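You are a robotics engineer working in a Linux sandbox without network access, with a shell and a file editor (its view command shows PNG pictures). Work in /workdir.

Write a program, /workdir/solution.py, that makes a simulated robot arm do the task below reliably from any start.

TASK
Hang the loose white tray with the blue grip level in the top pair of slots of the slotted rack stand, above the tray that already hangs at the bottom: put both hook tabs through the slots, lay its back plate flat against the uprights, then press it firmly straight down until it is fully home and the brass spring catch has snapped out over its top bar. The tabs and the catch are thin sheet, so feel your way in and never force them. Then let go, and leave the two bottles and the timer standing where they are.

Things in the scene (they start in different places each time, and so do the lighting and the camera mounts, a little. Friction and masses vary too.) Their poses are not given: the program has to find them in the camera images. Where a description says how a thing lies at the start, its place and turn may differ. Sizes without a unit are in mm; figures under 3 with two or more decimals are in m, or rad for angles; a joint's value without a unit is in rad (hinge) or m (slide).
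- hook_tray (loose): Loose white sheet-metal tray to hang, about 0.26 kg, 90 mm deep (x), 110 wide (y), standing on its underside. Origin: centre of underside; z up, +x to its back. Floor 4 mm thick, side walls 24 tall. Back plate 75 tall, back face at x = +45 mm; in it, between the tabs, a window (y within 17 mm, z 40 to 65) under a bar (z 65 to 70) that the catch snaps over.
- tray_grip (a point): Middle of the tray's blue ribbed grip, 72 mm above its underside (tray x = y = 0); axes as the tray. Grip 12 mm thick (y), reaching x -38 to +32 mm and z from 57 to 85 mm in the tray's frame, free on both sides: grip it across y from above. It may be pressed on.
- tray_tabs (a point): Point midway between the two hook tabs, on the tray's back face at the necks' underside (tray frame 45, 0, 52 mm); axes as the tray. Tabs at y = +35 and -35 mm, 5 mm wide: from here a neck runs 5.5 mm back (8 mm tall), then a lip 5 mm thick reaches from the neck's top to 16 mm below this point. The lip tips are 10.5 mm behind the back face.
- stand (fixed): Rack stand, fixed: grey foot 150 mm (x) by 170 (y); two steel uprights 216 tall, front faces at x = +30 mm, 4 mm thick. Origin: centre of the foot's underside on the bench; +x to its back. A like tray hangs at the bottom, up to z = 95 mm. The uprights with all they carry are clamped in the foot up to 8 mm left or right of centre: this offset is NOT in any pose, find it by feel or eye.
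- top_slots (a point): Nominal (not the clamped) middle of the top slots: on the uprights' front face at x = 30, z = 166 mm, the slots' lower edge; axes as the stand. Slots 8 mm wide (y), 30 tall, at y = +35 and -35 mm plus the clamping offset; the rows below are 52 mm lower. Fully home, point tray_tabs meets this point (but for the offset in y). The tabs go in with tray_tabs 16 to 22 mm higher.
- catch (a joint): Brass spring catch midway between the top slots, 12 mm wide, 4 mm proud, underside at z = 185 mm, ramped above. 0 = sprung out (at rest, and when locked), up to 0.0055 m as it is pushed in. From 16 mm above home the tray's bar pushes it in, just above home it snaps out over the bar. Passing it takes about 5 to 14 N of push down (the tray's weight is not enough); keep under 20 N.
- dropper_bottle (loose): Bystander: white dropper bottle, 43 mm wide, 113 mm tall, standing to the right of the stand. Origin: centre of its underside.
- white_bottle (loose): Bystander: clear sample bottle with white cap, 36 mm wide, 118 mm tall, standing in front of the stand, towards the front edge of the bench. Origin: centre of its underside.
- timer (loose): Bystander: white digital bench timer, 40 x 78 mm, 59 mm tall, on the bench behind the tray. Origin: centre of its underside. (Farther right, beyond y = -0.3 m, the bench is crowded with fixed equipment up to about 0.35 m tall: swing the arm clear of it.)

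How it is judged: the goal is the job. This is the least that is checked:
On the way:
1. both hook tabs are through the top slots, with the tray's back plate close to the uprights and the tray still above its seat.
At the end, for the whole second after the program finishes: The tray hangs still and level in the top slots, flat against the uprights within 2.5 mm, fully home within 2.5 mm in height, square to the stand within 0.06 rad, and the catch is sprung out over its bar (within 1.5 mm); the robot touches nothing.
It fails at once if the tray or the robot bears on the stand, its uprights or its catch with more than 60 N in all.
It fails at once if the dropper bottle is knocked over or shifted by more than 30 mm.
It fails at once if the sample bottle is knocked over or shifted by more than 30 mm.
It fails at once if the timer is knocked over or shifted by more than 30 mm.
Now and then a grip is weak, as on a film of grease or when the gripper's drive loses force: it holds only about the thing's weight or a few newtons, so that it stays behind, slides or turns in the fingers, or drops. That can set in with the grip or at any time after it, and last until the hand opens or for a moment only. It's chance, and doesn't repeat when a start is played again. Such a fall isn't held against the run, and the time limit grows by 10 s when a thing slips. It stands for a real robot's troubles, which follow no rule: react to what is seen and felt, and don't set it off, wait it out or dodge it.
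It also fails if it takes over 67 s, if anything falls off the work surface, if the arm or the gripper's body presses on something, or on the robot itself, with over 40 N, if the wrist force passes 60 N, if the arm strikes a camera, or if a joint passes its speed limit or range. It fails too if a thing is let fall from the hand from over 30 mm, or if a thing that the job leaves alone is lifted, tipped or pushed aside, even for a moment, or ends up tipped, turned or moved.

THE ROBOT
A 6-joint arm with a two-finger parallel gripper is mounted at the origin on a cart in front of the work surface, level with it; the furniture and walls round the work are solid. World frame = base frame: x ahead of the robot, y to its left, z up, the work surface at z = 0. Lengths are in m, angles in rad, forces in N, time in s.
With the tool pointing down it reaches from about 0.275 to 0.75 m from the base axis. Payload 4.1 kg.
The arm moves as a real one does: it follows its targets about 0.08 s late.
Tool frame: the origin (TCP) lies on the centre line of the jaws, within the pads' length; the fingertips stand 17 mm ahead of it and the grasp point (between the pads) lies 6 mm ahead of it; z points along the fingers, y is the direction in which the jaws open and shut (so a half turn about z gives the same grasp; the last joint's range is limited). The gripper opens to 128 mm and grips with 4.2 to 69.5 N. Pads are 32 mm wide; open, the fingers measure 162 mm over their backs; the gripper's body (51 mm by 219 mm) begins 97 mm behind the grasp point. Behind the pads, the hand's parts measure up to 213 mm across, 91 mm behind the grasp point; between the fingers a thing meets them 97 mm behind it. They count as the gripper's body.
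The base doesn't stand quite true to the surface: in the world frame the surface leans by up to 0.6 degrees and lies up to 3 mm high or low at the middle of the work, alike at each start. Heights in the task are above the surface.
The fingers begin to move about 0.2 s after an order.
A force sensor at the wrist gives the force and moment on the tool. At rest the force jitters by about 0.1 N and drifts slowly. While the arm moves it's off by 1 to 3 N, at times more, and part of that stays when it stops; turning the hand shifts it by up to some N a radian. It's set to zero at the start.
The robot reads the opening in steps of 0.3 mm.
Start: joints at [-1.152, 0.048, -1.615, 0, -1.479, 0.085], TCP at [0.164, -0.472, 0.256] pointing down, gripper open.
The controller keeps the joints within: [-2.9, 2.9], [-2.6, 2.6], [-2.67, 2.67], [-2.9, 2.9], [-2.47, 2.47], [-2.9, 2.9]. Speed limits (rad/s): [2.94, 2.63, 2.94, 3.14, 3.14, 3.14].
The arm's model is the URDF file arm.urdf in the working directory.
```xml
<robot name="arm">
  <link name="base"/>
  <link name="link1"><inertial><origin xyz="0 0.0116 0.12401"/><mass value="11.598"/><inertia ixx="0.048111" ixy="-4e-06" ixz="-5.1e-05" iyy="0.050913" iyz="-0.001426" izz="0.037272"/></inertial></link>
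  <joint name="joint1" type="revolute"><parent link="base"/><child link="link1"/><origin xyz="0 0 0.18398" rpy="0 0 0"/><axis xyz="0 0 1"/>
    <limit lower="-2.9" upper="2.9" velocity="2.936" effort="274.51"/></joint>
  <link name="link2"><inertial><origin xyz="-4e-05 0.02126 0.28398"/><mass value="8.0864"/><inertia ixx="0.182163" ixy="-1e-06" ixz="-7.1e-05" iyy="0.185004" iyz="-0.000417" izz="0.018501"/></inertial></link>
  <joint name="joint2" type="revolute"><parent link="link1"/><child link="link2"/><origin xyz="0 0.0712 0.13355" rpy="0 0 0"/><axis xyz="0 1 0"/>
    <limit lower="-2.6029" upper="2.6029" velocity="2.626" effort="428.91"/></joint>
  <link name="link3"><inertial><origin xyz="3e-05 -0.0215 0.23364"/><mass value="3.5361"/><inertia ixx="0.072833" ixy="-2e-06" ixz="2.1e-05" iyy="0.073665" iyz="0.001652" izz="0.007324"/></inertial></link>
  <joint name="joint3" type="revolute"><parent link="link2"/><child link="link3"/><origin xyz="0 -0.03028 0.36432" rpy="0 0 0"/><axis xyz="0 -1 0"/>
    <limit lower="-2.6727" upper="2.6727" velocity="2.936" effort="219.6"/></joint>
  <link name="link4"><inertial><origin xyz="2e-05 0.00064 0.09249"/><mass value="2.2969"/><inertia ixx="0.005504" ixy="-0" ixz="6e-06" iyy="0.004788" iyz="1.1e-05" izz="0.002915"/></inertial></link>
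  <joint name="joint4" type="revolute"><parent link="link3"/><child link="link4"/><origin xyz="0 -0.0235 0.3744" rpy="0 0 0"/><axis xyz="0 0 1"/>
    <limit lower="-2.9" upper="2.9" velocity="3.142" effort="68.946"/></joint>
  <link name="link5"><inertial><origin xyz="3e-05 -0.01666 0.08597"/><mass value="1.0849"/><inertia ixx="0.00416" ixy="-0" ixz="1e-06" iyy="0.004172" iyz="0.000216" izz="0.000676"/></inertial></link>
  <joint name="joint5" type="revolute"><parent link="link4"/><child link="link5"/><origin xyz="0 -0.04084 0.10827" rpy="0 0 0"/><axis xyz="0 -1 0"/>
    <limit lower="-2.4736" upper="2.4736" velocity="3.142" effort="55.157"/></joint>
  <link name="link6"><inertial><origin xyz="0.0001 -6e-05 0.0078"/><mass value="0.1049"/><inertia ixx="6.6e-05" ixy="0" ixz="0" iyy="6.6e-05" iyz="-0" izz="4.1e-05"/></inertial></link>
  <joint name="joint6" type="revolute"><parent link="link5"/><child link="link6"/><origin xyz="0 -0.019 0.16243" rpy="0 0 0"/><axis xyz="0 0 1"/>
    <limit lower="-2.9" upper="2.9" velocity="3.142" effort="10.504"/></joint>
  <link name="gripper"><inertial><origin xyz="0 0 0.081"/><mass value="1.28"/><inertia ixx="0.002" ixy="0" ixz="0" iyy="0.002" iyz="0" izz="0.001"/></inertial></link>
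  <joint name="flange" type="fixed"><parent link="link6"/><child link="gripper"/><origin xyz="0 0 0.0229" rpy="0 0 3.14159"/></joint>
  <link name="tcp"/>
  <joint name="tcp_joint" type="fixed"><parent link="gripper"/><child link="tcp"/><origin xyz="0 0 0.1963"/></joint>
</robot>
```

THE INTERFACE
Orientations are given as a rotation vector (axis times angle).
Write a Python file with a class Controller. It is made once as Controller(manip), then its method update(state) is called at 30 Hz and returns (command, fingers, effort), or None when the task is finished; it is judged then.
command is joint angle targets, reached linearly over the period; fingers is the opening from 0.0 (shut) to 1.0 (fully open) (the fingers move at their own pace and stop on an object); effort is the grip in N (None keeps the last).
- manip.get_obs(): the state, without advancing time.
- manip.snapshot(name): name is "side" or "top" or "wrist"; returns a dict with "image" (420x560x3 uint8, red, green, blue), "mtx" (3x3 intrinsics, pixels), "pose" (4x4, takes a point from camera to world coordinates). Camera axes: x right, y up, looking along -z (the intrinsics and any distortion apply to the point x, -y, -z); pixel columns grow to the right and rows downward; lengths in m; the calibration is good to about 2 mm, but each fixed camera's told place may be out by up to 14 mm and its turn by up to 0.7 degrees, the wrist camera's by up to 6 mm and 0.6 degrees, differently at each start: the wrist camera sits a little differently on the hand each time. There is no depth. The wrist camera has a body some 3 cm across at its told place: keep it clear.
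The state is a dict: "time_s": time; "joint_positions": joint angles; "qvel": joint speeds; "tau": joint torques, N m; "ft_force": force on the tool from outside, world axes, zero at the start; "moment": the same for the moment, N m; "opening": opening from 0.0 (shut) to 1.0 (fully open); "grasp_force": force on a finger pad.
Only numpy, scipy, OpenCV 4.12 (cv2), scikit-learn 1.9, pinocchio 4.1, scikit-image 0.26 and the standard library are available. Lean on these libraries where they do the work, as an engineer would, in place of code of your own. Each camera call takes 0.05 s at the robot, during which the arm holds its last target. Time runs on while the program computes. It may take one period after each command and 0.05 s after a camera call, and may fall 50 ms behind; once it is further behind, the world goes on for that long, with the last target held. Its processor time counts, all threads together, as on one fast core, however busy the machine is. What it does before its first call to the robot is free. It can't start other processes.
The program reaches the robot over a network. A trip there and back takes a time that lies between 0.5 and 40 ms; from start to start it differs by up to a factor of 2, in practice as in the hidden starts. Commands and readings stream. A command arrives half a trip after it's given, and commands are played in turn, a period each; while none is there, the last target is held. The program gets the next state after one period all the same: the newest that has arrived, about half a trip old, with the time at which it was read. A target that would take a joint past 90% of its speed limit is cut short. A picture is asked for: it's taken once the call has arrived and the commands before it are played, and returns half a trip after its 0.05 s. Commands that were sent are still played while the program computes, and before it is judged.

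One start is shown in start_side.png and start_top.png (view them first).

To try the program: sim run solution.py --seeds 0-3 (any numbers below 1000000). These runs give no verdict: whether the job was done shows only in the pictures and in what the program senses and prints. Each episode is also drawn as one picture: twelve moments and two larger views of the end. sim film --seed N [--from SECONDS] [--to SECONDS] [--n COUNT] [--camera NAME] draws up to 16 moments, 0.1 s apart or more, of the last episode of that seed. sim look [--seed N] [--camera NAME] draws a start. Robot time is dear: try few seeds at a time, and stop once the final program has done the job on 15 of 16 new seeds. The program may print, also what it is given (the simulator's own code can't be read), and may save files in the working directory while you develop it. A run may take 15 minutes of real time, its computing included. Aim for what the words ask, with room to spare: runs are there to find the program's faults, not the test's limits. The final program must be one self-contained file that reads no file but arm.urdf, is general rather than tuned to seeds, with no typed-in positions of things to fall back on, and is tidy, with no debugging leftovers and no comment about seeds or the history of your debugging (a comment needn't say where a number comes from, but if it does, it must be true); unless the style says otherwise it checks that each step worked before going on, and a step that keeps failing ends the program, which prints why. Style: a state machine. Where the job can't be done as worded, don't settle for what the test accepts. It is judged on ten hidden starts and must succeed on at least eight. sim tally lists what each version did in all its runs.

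View /workdir/start_side.png

View /workdir/start_top.png

```bash
cd /workdir; ls -la; sim --help; sim run --help; sim look --help; sim film --help; nproc; python -V
```

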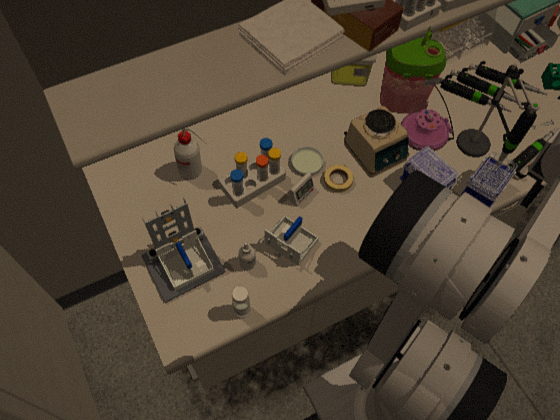

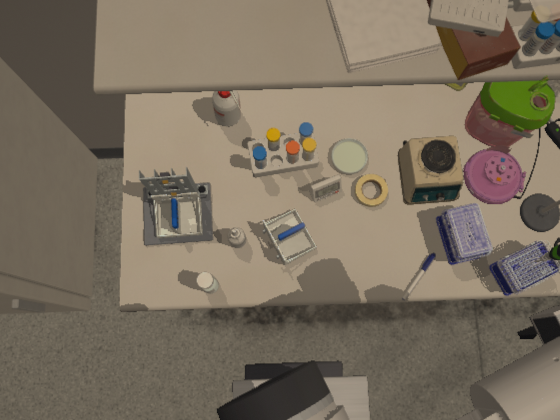

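```text
total 704
drwxr-xr-x  3 agent agent   4096 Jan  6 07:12 .
drwxr-xr-x 23 root  root    4096 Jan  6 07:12 ..
-rw-r--r--  1 agent agent   3057 Jan  1  1970 arm.urdf
drwxr-xr-x  2 agent agent   4096 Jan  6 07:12 pics
-rw-r--r--  1 agent agent 430020 Jan  1  1970 start_side.png
-rw-r--r--  1 agent agent 271323 Jan  1  1970 start_top.png
usage: sim [-h] {run,look,film,tally} ...

positional arguments:
  {run,look,film,tally}

options:
  -h, --help            show this help message and exit
usage: sim run [-h] [--seeds SEEDS] [--film] program

positional arguments:
  program

options:
  -h, --help     show this help message and exit
  --seeds SEEDS
  --film
usage: sim look [-h] [--seed SEED] [--camera CAMERA]

options:
  -h, --help       show this help message and exit
  --seed SEED
  --camera CAMERA
usage: sim film [-h] [--seed SEED] [--from START] [--to STOP] [--n N]
                [--camera CAMERA]

options:
  -h, --help       show this help message and exit
  --seed SEED
  --from START
  --to STOP
  --n N
  --camera CAMERA
4
Python 3.13.15
```

```bash
cd /workdir; cat arm.urdf | head -5; for s in 0 1 2 3 4 5; do sim look --seed $s --camera top; done; sim look --seed 0 --camera wrist; sim look --seed 0; ls pics; sim tally
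```

```text
<robot name="arm">
  <link name="base"/>
  <link name="link1"><inertial><origin xyz="0 0.0116 0.12401"/><mass value="11.598"/><inertia ixx="0.048111" ixy="-4e-06" ixz="-5.1e-05" iyy="0.050913" iyz="-0.001426" izz="0.037272"/></inertial></link>
  <joint name="joint1" type="revolute"><parent link="base"/><child link="link1"/><origin xyz="0 0 0.18398" rpy="0 0 0"/><axis xyz="0 0 1"/>
    <limit lower="-2.9" upper="2.9" velocity="2.936" effort="274.51"/></joint>
picture: /workdir/pics/look_1.png
picture: /workdir/pics/look_2.png
picture: /workdir/pics/look_3.png
picture: /workdir/pics/look_4.png
picture: /workdir/pics/look_5.png
picture: /workdir/pics/look_6.png
picture: /workdir/pics/look_7.png
picture: /workdir/pics/look_8.png
look_1.png
look_2.png
look_3.png
look_4.png
look_5.png
look_6.png
look_7.png
look_8.png
no runs yet
```

```bash
cd /workdir; python -c "
import cv2,numpy as np
ims=[cv2.imread(f'pics/look_{i}.png') for i in range(1,9)]
print([i.shape for i in ims])
c=[cv2.resize(i[100:330,100:400],None,fx=2,fy=2,interpolation=cv2.INTER_CUBIC) for i in ims[:6]]
cv2.imwrite('/tmp/a.png',np.vstack([np.hstack(c[:3]),np.hstack(c[3:])]))
"
```

View /tmp/a.png

View /workdir/pics/look_7.png

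```text
[(420, 560, 3), (420, 560, 3), (420, 560, 3), (420, 560, 3), (420, 560, 3), (420, 560, 3), (420, 560, 3), (420, 560, 3)]
```

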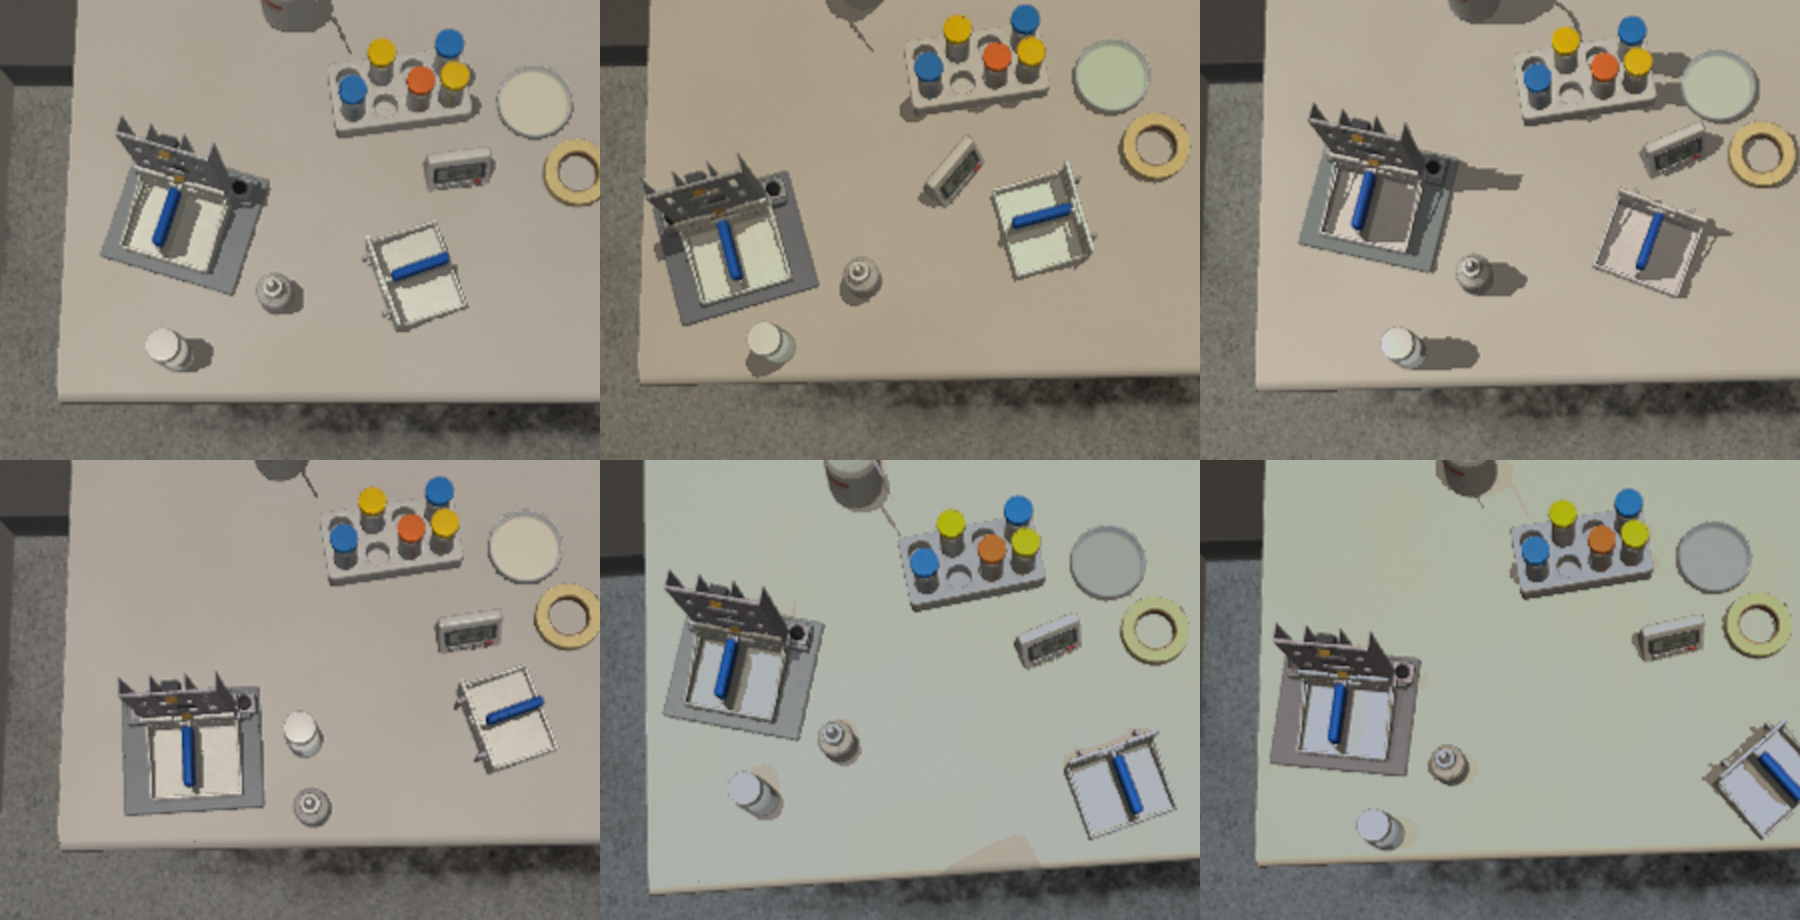

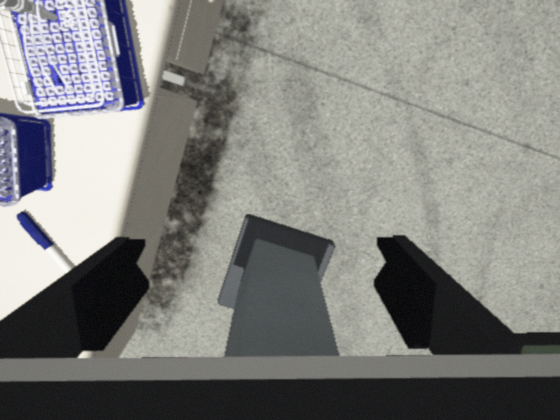

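```bash
cd /workdir; mkdir -p dev; cat > dev/p0.py <<'E'
import numpy as np, pickle, pinocchio as pin
np.set_printoptions(precision=4,suppress=True)
class Controller:
    def __init__(s,m):
        s.m=m
        s.model=pin.buildModelFromUrdf('arm.urdf'); s.d=s.model.createData()
    def update(s,st):
        print(st)
        pin.framesForwardKinematics(s.model,s.d,np.array(st['joint_positions']))
        T=s.d.oMf[s.model.getFrameId('tcp')].homogeneous
        print(T)
        out={}
        for n in ['side','top','wrist']:
            o=s.m.snapshot(n); out[n]=o; print(n,o.keys(),o['mtx'],o['pose'],sep='\n')
        print(np.linalg.inv(T)@out['wrist']['pose'])
        pickle.dump(out,open('dev/p0.pkl','wb'))
        return None
E
sim run dev/p0.py --seeds 0; ls dev pics
```

```text
seed 0: ran (1.53 s)
  peaks (forces smoothed over 0.04 s; joint_speed as a share of its limit): {'wrist_N': 0.02, 'joint_speed': 0.0}
  printed:
    {'time_s': 0.0, 'joint_positions': array([-1.1521,  0.0482, -1.6156,  0.0001, -1.4789,  0.0849]), 'qvel': array([ 0.0008, -0.0004, -0.0014, -0.0003, -0.001 ,  0.    ]), 'tau': array([ -0.0163, -37.3273,  30.1911,  -1.4488,  -0.0277,   0.0099]), 'ft_force': array([0., 0., 0.]), 'moment': array([-0.0001, -0.0008,  0.0005]), 'grasp_force': 0.0, 'opening': 1.000817120622568}
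    [[ 0.3277 -0.9448 -0.0004  0.1636]
     [-0.9448 -0.3277  0.001  -0.472 ]
     [-0.0011  0.     -1.      0.255 ]
     [ 0.      0.      0.      1.    ]]
    side
    dict_keys(['image', 'mtx', 'pose'])
    [[541.3316   0.     279.4749]
     [  0.     541.3316 216.0977]
     [  0.       0.       1.    ]]
    [[-0.47    0.7603 -0.4484 -0.0987]
     [-0.8826 -0.4087  0.2321  0.3458]
     [-0.0068  0.5049  0.8632  1.2513]
     [ 0.      0.      0.      1.    ]]
    top
    dict_keys(['image', 'mtx', 'pose'])
    [[582.9571   0.     281.2779]
     [  0.     582.9571 209.7751]
     [  0.       0.       1.    ]]
    [[-0.01    0.9761 -0.2172  0.2369]
     [-0.9999 -0.0082  0.0092  0.076 ]
     [ 0.0072  0.2172  0.9761  1.4067]
     [ 0.      0.      0.      1.    ]]
    wrist
    dict_keys(['image', 'mtx', 'pose'])
    [[363.8016   0.     281.037 ]
     [  0.     363.8016 206.4687]
     [  0.       0.       1.    ]]
    [[-0.9452  0.3158  0.0827  0.1769]
     [-0.3265 -0.9146 -0.2385 -0.551 ]
     [ 0.0003 -0.2525  0.9676  0.4313]
     [ 0.      0.      0.      1.    ]]
    [[-0.0012  0.9679  0.2514  0.0788]
     [ 1.      0.0013  0.      0.0133]
     [-0.0003  0.2514 -0.9679 -0.1764]
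     [ 0.      0.      0.      1.    ]]
1 run
dev:
p0.pkl
p0.py

pics:
look_1.png
look_2.png
look_3.png
look_4.png
look_5.png
look_6.png
look_7.png
look_8.png
```

```bash
cd /workdir; cat > dev/common.py <<'E'
import numpy as np, cv2, pinocchio as pin
from scipy.spatial.transform import Rotation as Rot
def to_plane(shot, uv, z):
    K,T=shot['mtx'],shot['pose']; uv=np.atleast_2d(uv)
    d=np.c_[(uv[:,0]-K[0,2])/K[0,0], -(uv[:,1]-K[1,2])/K[1,1], -np.ones(len(uv))]@T[:3,:3].T
    return T[:3,3]+d*((z-T[2,3])/d[:,2])[:,None]
def grips(shot,z=0.08):
    im=shot['image'].astype(float); r,g,b=im[...,0],im[...,1],im[...,2]
    m=((b>1.8*r+5)&(b>1.2*g)&(b>35)).astype(np.uint8)
    n,l=cv2.connectedComponents(m); out=[]
    for i in range(1,n):
        v,u=np.nonzero(l==i)
        if len(u)<30: continue
        P=to_plane(shot,np.c_[u,v],z)[:,:2]; c=P.mean(0); w,V=np.linalg.eigh(np.cov(P.T))
        L,W=np.sqrt(12*np.maximum(w[::-1],0))
        a=np.arctan(V[1,1]/V[0,1])
        out.append((c,a,L,W,im[v,u].mean(0)))
    return out
E
python - <<'E'
import sys; sys.path.insert(0,'dev')
from common import *
import pickle
np.set_printoptions(precision=3,suppress=True)
o=pickle.load(open('dev/p0.pkl','rb'))['top']
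for i in range(1,7):
    s=dict(o); s['image']=cv2.imread(f'pics/look_{i}.png')[...,::-1]
    print(i)
    for g in grips(s): print('  ',g[0],np.array(g[1:4]),g[4])
print(to_plane(o,[[120,300],[125,88],[400,88],[90,300]],0))
E
```

```text
1
   [ 0.749 -0.042] [-0.198  0.032  0.029] [ 41.385  98.853 149.   ]
   [0.692 0.075] [-0.05   0.032  0.028] [ 46.968  99.219 148.019]
   [0.537 0.293] [-0.285  0.07   0.014] [ 28.034  63.423 118.4  ]
   [ 0.488 -0.35 ] [0.215 0.053 0.009] [27.329 29.848 67.494]
   [ 0.477 -0.001] [-1.225  0.067  0.012] [ 30.716  68.194 126.729]
   [ 0.447 -0.359] [0.187 0.027 0.008] [25.256 27.769 64.308]
   [ 0.408 -0.307] [-0.706  0.042  0.01 ] [39.547 44.187 87.093]
   [ 0.357 -0.464] [0.39  0.079 0.004] [ 57.825  60.55  123.525]
   [ 0.359 -0.475] [0.418 0.072 0.012] [23.927 26.479 62.873]
2
   [ 1.039 -0.641] [-0.144  0.035  0.011] [21.608 57.431 81.706]
   [ 0.781 -0.014] [-0.151  0.033  0.029] [ 39.916  96.523 139.619]
   [0.721 0.104] [-0.025  0.033  0.028] [ 46.391  97.087 138.28 ]
   [ 0.537 -0.028] [-1.307  0.07   0.013] [ 31.706  69.525 123.013]
   [0.499 0.335] [0.289 0.071 0.012] [ 30.375  70.963 127.694]
   [ 0.51  -0.331] [0.258 0.025 0.009] [20.514 22.657 50.171]
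   [ 0.441 -0.286] [-0.681  0.043  0.009] [37.588 41.574 79.691]
   [ 0.395 -0.454] [0.424 0.07  0.013] [20.026 21.923 50.038]
3
   [ 1.025 -0.636] [-0.147  0.041  0.019] [ 28.163  77.221 115.067]
   [ 0.766 -0.022] [-0.437  0.031  0.029] [ 42.576 102.629 153.927]
   [0.707 0.093] [0.005 0.032 0.027] [ 48.893 104.14  154.433]
   [0.558 0.297] [-0.209  0.069  0.013] [ 34.21   66.056 121.136]
   [ 0.498 -0.335] [0.19  0.076 0.013] [33.629 36.105 80.887]
   [ 0.506 -0.036] [-0.367  0.069  0.01 ] [ 37.444  74.167 138.881]
   [ 0.436 -0.293] [-0.658  0.042  0.009] [40.356 44.781 89.082]
   [ 0.396 -0.445] [0.4   0.064 0.004] [ 57.419  59.806 126.129]
   [ 0.39  -0.459] [0.418 0.071 0.013] [25.448 28.299 68.844]
4
   [ 0.765 -0.03 ] [-0.261  0.032  0.028] [ 40.758  98.412 151.765]
   [0.706 0.086] [-0.004  0.033  0.028] [ 47.513  99.791 151.886]
   [ 0.484 -0.346] [0.186 0.059 0.007] [22.186 24.257 55.643]
   [ 0.495 -0.111] [-1.224  0.067  0.012] [ 35.63   69.425 124.829]
   [0.445 0.266] [0.068 0.066 0.012] [ 32.766  67.443 122.722]
   [ 0.431 -0.299] [-0.68   0.042  0.01 ] [39.025 43.316 86.62 ]
   [ 0.384 -0.466] [0.421 0.072 0.012] [21.34  23.412 55.118]
5
   [ 1.027 -0.627] [-0.435  0.046  0.034] [ 24.433  72.616 118.036]
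   [ 0.741 -0.004] [-0.216  0.033  0.029] [ 43.227 108.81  164.718]
   [0.676 0.109] [0.035 0.033 0.028] [ 49.63  109.951 164.722]
   [0.549 0.34 ] [-0.179  0.069  0.015] [ 28.028  67.894 124.229]
   [ 0.489 -0.335] [0.258 0.023 0.008] [16.588 18.529 43.353]
   [ 0.46  -0.342] [0.18  0.027 0.008] [17.4 19.  43.4]
   [ 0.451 -0.568] [0.549 0.018 0.011] [ 58.875  58.656 119.   ]
   [ 0.408 -0.123] [0.321 0.068 0.013] [ 33.201  75.355 136.308]
   [ 0.42  -0.293] [-0.618  0.042  0.01 ] [40.963 45.841 92.561]
   [ 0.383 -0.463] [0.526 0.072 0.017] [19.495 21.088 48.247]
6
   [ 1.011 -0.628] [-0.303  0.043  0.03 ] [ 23.635  69.974 113.37 ]
   [ 0.75  -0.017] [-0.215  0.032  0.028] [ 43.25  107.216 158.953]
   [0.691 0.095] [0.075 0.032 0.028] [ 51.006 109.368 160.161]
   [0.494 0.326] [-0.09   0.068  0.014] [ 31.087  69.186 128.86 ]
   [ 0.492 -0.332] [0.184 0.023 0.007] [16.032 17.355 38.258]
   [ 0.417 -0.185] [0.708 0.066 0.013] [ 34.631  70.845 129.458]
   [ 0.425 -0.289] [-0.647  0.041  0.009] [40.429 44.4   87.9  ]
   [ 0.384 -0.454] [0.475 0.074 0.015] [19.355 20.657 45.775]
[[ 0.333  0.45   0.   ]
 [ 0.876  0.464  0.   ]
 [ 0.871 -0.249  0.   ]
 [ 0.333  0.521  0.   ]]
```

```bash
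cd /workdir; cat > dev/p1.py <<'E'
import numpy as np, pickle, cv2, time, pinocchio as pin
from scipy.spatial.transform import Rotation as Rot
np.set_printoptions(precision=4,suppress=True)
exec(open('dev/common.py').read())
def pose(p,yaw,tilt=0):
    T=np.eye(4); T[:3,:3]=(Rot.from_euler('z',yaw)*Rot.from_euler('y',-tilt)*Rot.from_euler('x',np.pi)).as_matrix(); T[:3,3]=p; return T
class Controller:
    def __init__(s,m):
        s.m=m
        s.model=pin.buildModelFromUrdf('arm.urdf'); s.d=s.model.createData(); s.f=s.model.getFrameId('tcp')
        s.g=s.run(); s.shots=[]; s.log=[]
    def fk(s,q):
        pin.framesForwardKinematics(s.model,s.d,q); return s.d.oMf[s.f].homogeneous.copy()
    def ik(s,T,q):
        q=q.copy()
        for i in range(30):
            A=s.fk(q); e=np.r_[T[:3,3]-A[:3,3],pin.log3(T[:3,:3]@A[:3,:3].T)]
            if np.abs(e).max()<1e-6: break
            J=pin.computeFrameJacobian(s.model,s.d,q,s.f,pin.LOCAL_WORLD_ALIGNED)
            q+=np.clip(np.linalg.solve(J.T@J+1e-6*np.eye(6),J.T@e),-.3,.3)
        return q
    def move(s,T,dur):
        A=s.fk(s.q); w=pin.log3(T[:3,:3]@A[:3,:3].T); n=int(dur*30)
        for i in range(1,n+1):
            u=i/n; u=u**3*(10-15*u+6*u*u); B=np.eye(4); B[:3,:3]=pin.exp3(w*u)@A[:3,:3]; B[:3,3]=A[:3,3]+u*(T[:3,3]-A[:3,3])
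            s.q=s.ik(B,s.q); yield
    def snap(s,tag,n='wrist'):
        for i in range(9): yield
        o=s.m.snapshot(n); o['tcp']=s.fk(np.array(s.st['joint_positions'])); o['cmd']=s.fk(s.q); o['tag']=tag; o['name']=n; s.shots.append(o)
    def run(s):
        s.q=np.array(s.st['joint_positions'])
        yield from s.snap('top','top'); yield from s.snap('side','side')
        G=[g for g in grips(s.shots[0]) if .058<g[2]<.08 and g[3]<.02 and g[4][1]>1.5*g[4][0]]
        G.sort(key=lambda g:g[0][1]); tr,sd=G
        print(G)
        yield from s.move(pose([.25,-.30,.33],-.9),1.3)
        def d(a): return np.array([np.cos(a),np.sin(a),0])
        c=np.r_[tr[0],0]; a=tr[1]
        yield from s.move(pose(c+[0,0,.2],a),1.6); yield from s.snap('tray')
        yield from s.move(pose(c+[0,0,.15],0),1.5); yield from s.snap('tray')
        yield from s.move(pose(c+[0,0,.15],1.4),1.5); yield from s.snap('tray')
        yield from s.move(pose(c+[0,0,.15],a),2.5); yield from s.snap('tray')
        yield from s.move(pose(c+[0,0,.11],a),.8); yield from s.snap('tray')
        yield from s.move(pose(c+[0,0,.27],0),1.5); yield from s.snap('tray')
        c=np.r_[sd[0],0]; a=sd[1]
        yield from s.move(pose(c+[0,0,.27]-.1*d(a),a),1.6); yield from s.snap('stand')
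        yield from s.move(pose(c+[0,0,.25]-.06*d(a),a,.5),1.5); yield from s.snap('stand')
        yield from s.move(pose(c+[0,0,.2]-.06*d(a),a,.8),1.5); yield from s.snap('stand')
        yield from s.move(pose(c+[0,0,.27]-.03*d(a),a),1.6); yield from s.snap('stand')
        yield from s.move(pose(c+[0,0,.27]-.03*d(a),a+1.5),1.6); yield from s.snap('stand')
        yield from s.move(pose(c+[0,0,.21]-.01*d(a),a),2); yield from s.snap('stand')
        pickle.dump((s.shots,s.log),open('dev/p1_%d.pkl'%(tr[0][0]*1e4),'wb'))
    def update(s,st):
        s.st=st; s.log.append(st)
        try: next(s.g)
        except StopIteration: return None
        return s.q,1.0,None
E
sim run dev/p1.py --seeds 0; ls dev pics
python - <<'E'
import pickle,glob,cv2,numpy as np
sh,log=pickle.load(open(glob.glob('dev/p1_*.pkl')[0],'rb'))
I=[s['image'][...,::-1] for s in sh[2:]]
cv2.imwrite('/tmp/a.png',np.vstack([np.hstack(I[:3]),np.hstack(I[3:6])]))
cv2.imwrite('/tmp/b.png',np.vstack([np.hstack(I[6:9]),np.hstack(I[9:12])]))
np.set_printoptions(precision=4,suppress=True)
for s in sh[2:]: print((s['tcp']-s['cmd'])[:3,3],(np.linalg.inv(s['tcp'])@s['pose'])[:3,3])
E
```

View /tmp/a.png

View /tmp/b.png

```text
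seed 0: ran (27.12 s)
  peaks (forces smoothed over 0.04 s; joint_speed as a share of its limit): {'wrist_N': 1.28, 'joint_speed': 0.62}
  printed:
    [(array([ 0.4766, -0.0013]), np.float64(-1.2245892022562361), np.float64(0.06710810519419563), np.float64(0.012404396539508403), array([ 30.7032,  68.2   , 126.7226])), (array([0.5373, 0.2929]), np.float64(-0.2854580422845004), np.float64(0.069587968301581), np.float64(0.014027262036215925), array([ 28.0457,  63.4457, 118.3829]))]
seed 0 drawn, picture: /workdir/pics/film_2_0.png
1 run
dev:
common.py
p0.pkl
p0.py
p1.py
p1_4765.pkl

pics:
film_2_0.png
look_1.png
look_2.png
look_3.png
look_4.png
look_5.png
look_6.png
look_7.png
look_8.png
[ 0.0001 -0.0004  0.0016] [ 0.0788  0.0133 -0.1763]
[0.0001 0.     0.    ] [ 0.0788  0.0133 -0.1764]
[-0.      0.     -0.0001] [ 0.0788  0.0133 -0.1764]
[-0.  0. -0.] [ 0.0788  0.0133 -0.1764]
[ 0.0001 -0.      0.0003] [ 0.0788  0.0133 -0.1764]
[-0.     -0.      0.0002] [ 0.0788  0.0133 -0.1763]
[-0.     -0.0006  0.0007] [ 0.0788  0.0133 -0.1764]
[0.0001 0.0004 0.0004] [ 0.0788  0.0134 -0.1763]
[-0.      0.0002  0.0001] [ 0.0788  0.0133 -0.1764]
[-0.0007 -0.0002  0.0008] [ 0.0788  0.0133 -0.1764]
[-0.0001  0.0002  0.    ] [ 0.0788  0.0134 -0.1764]
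[ 0. -0. -0.] [ 0.0788  0.0134 -0.1764]
```

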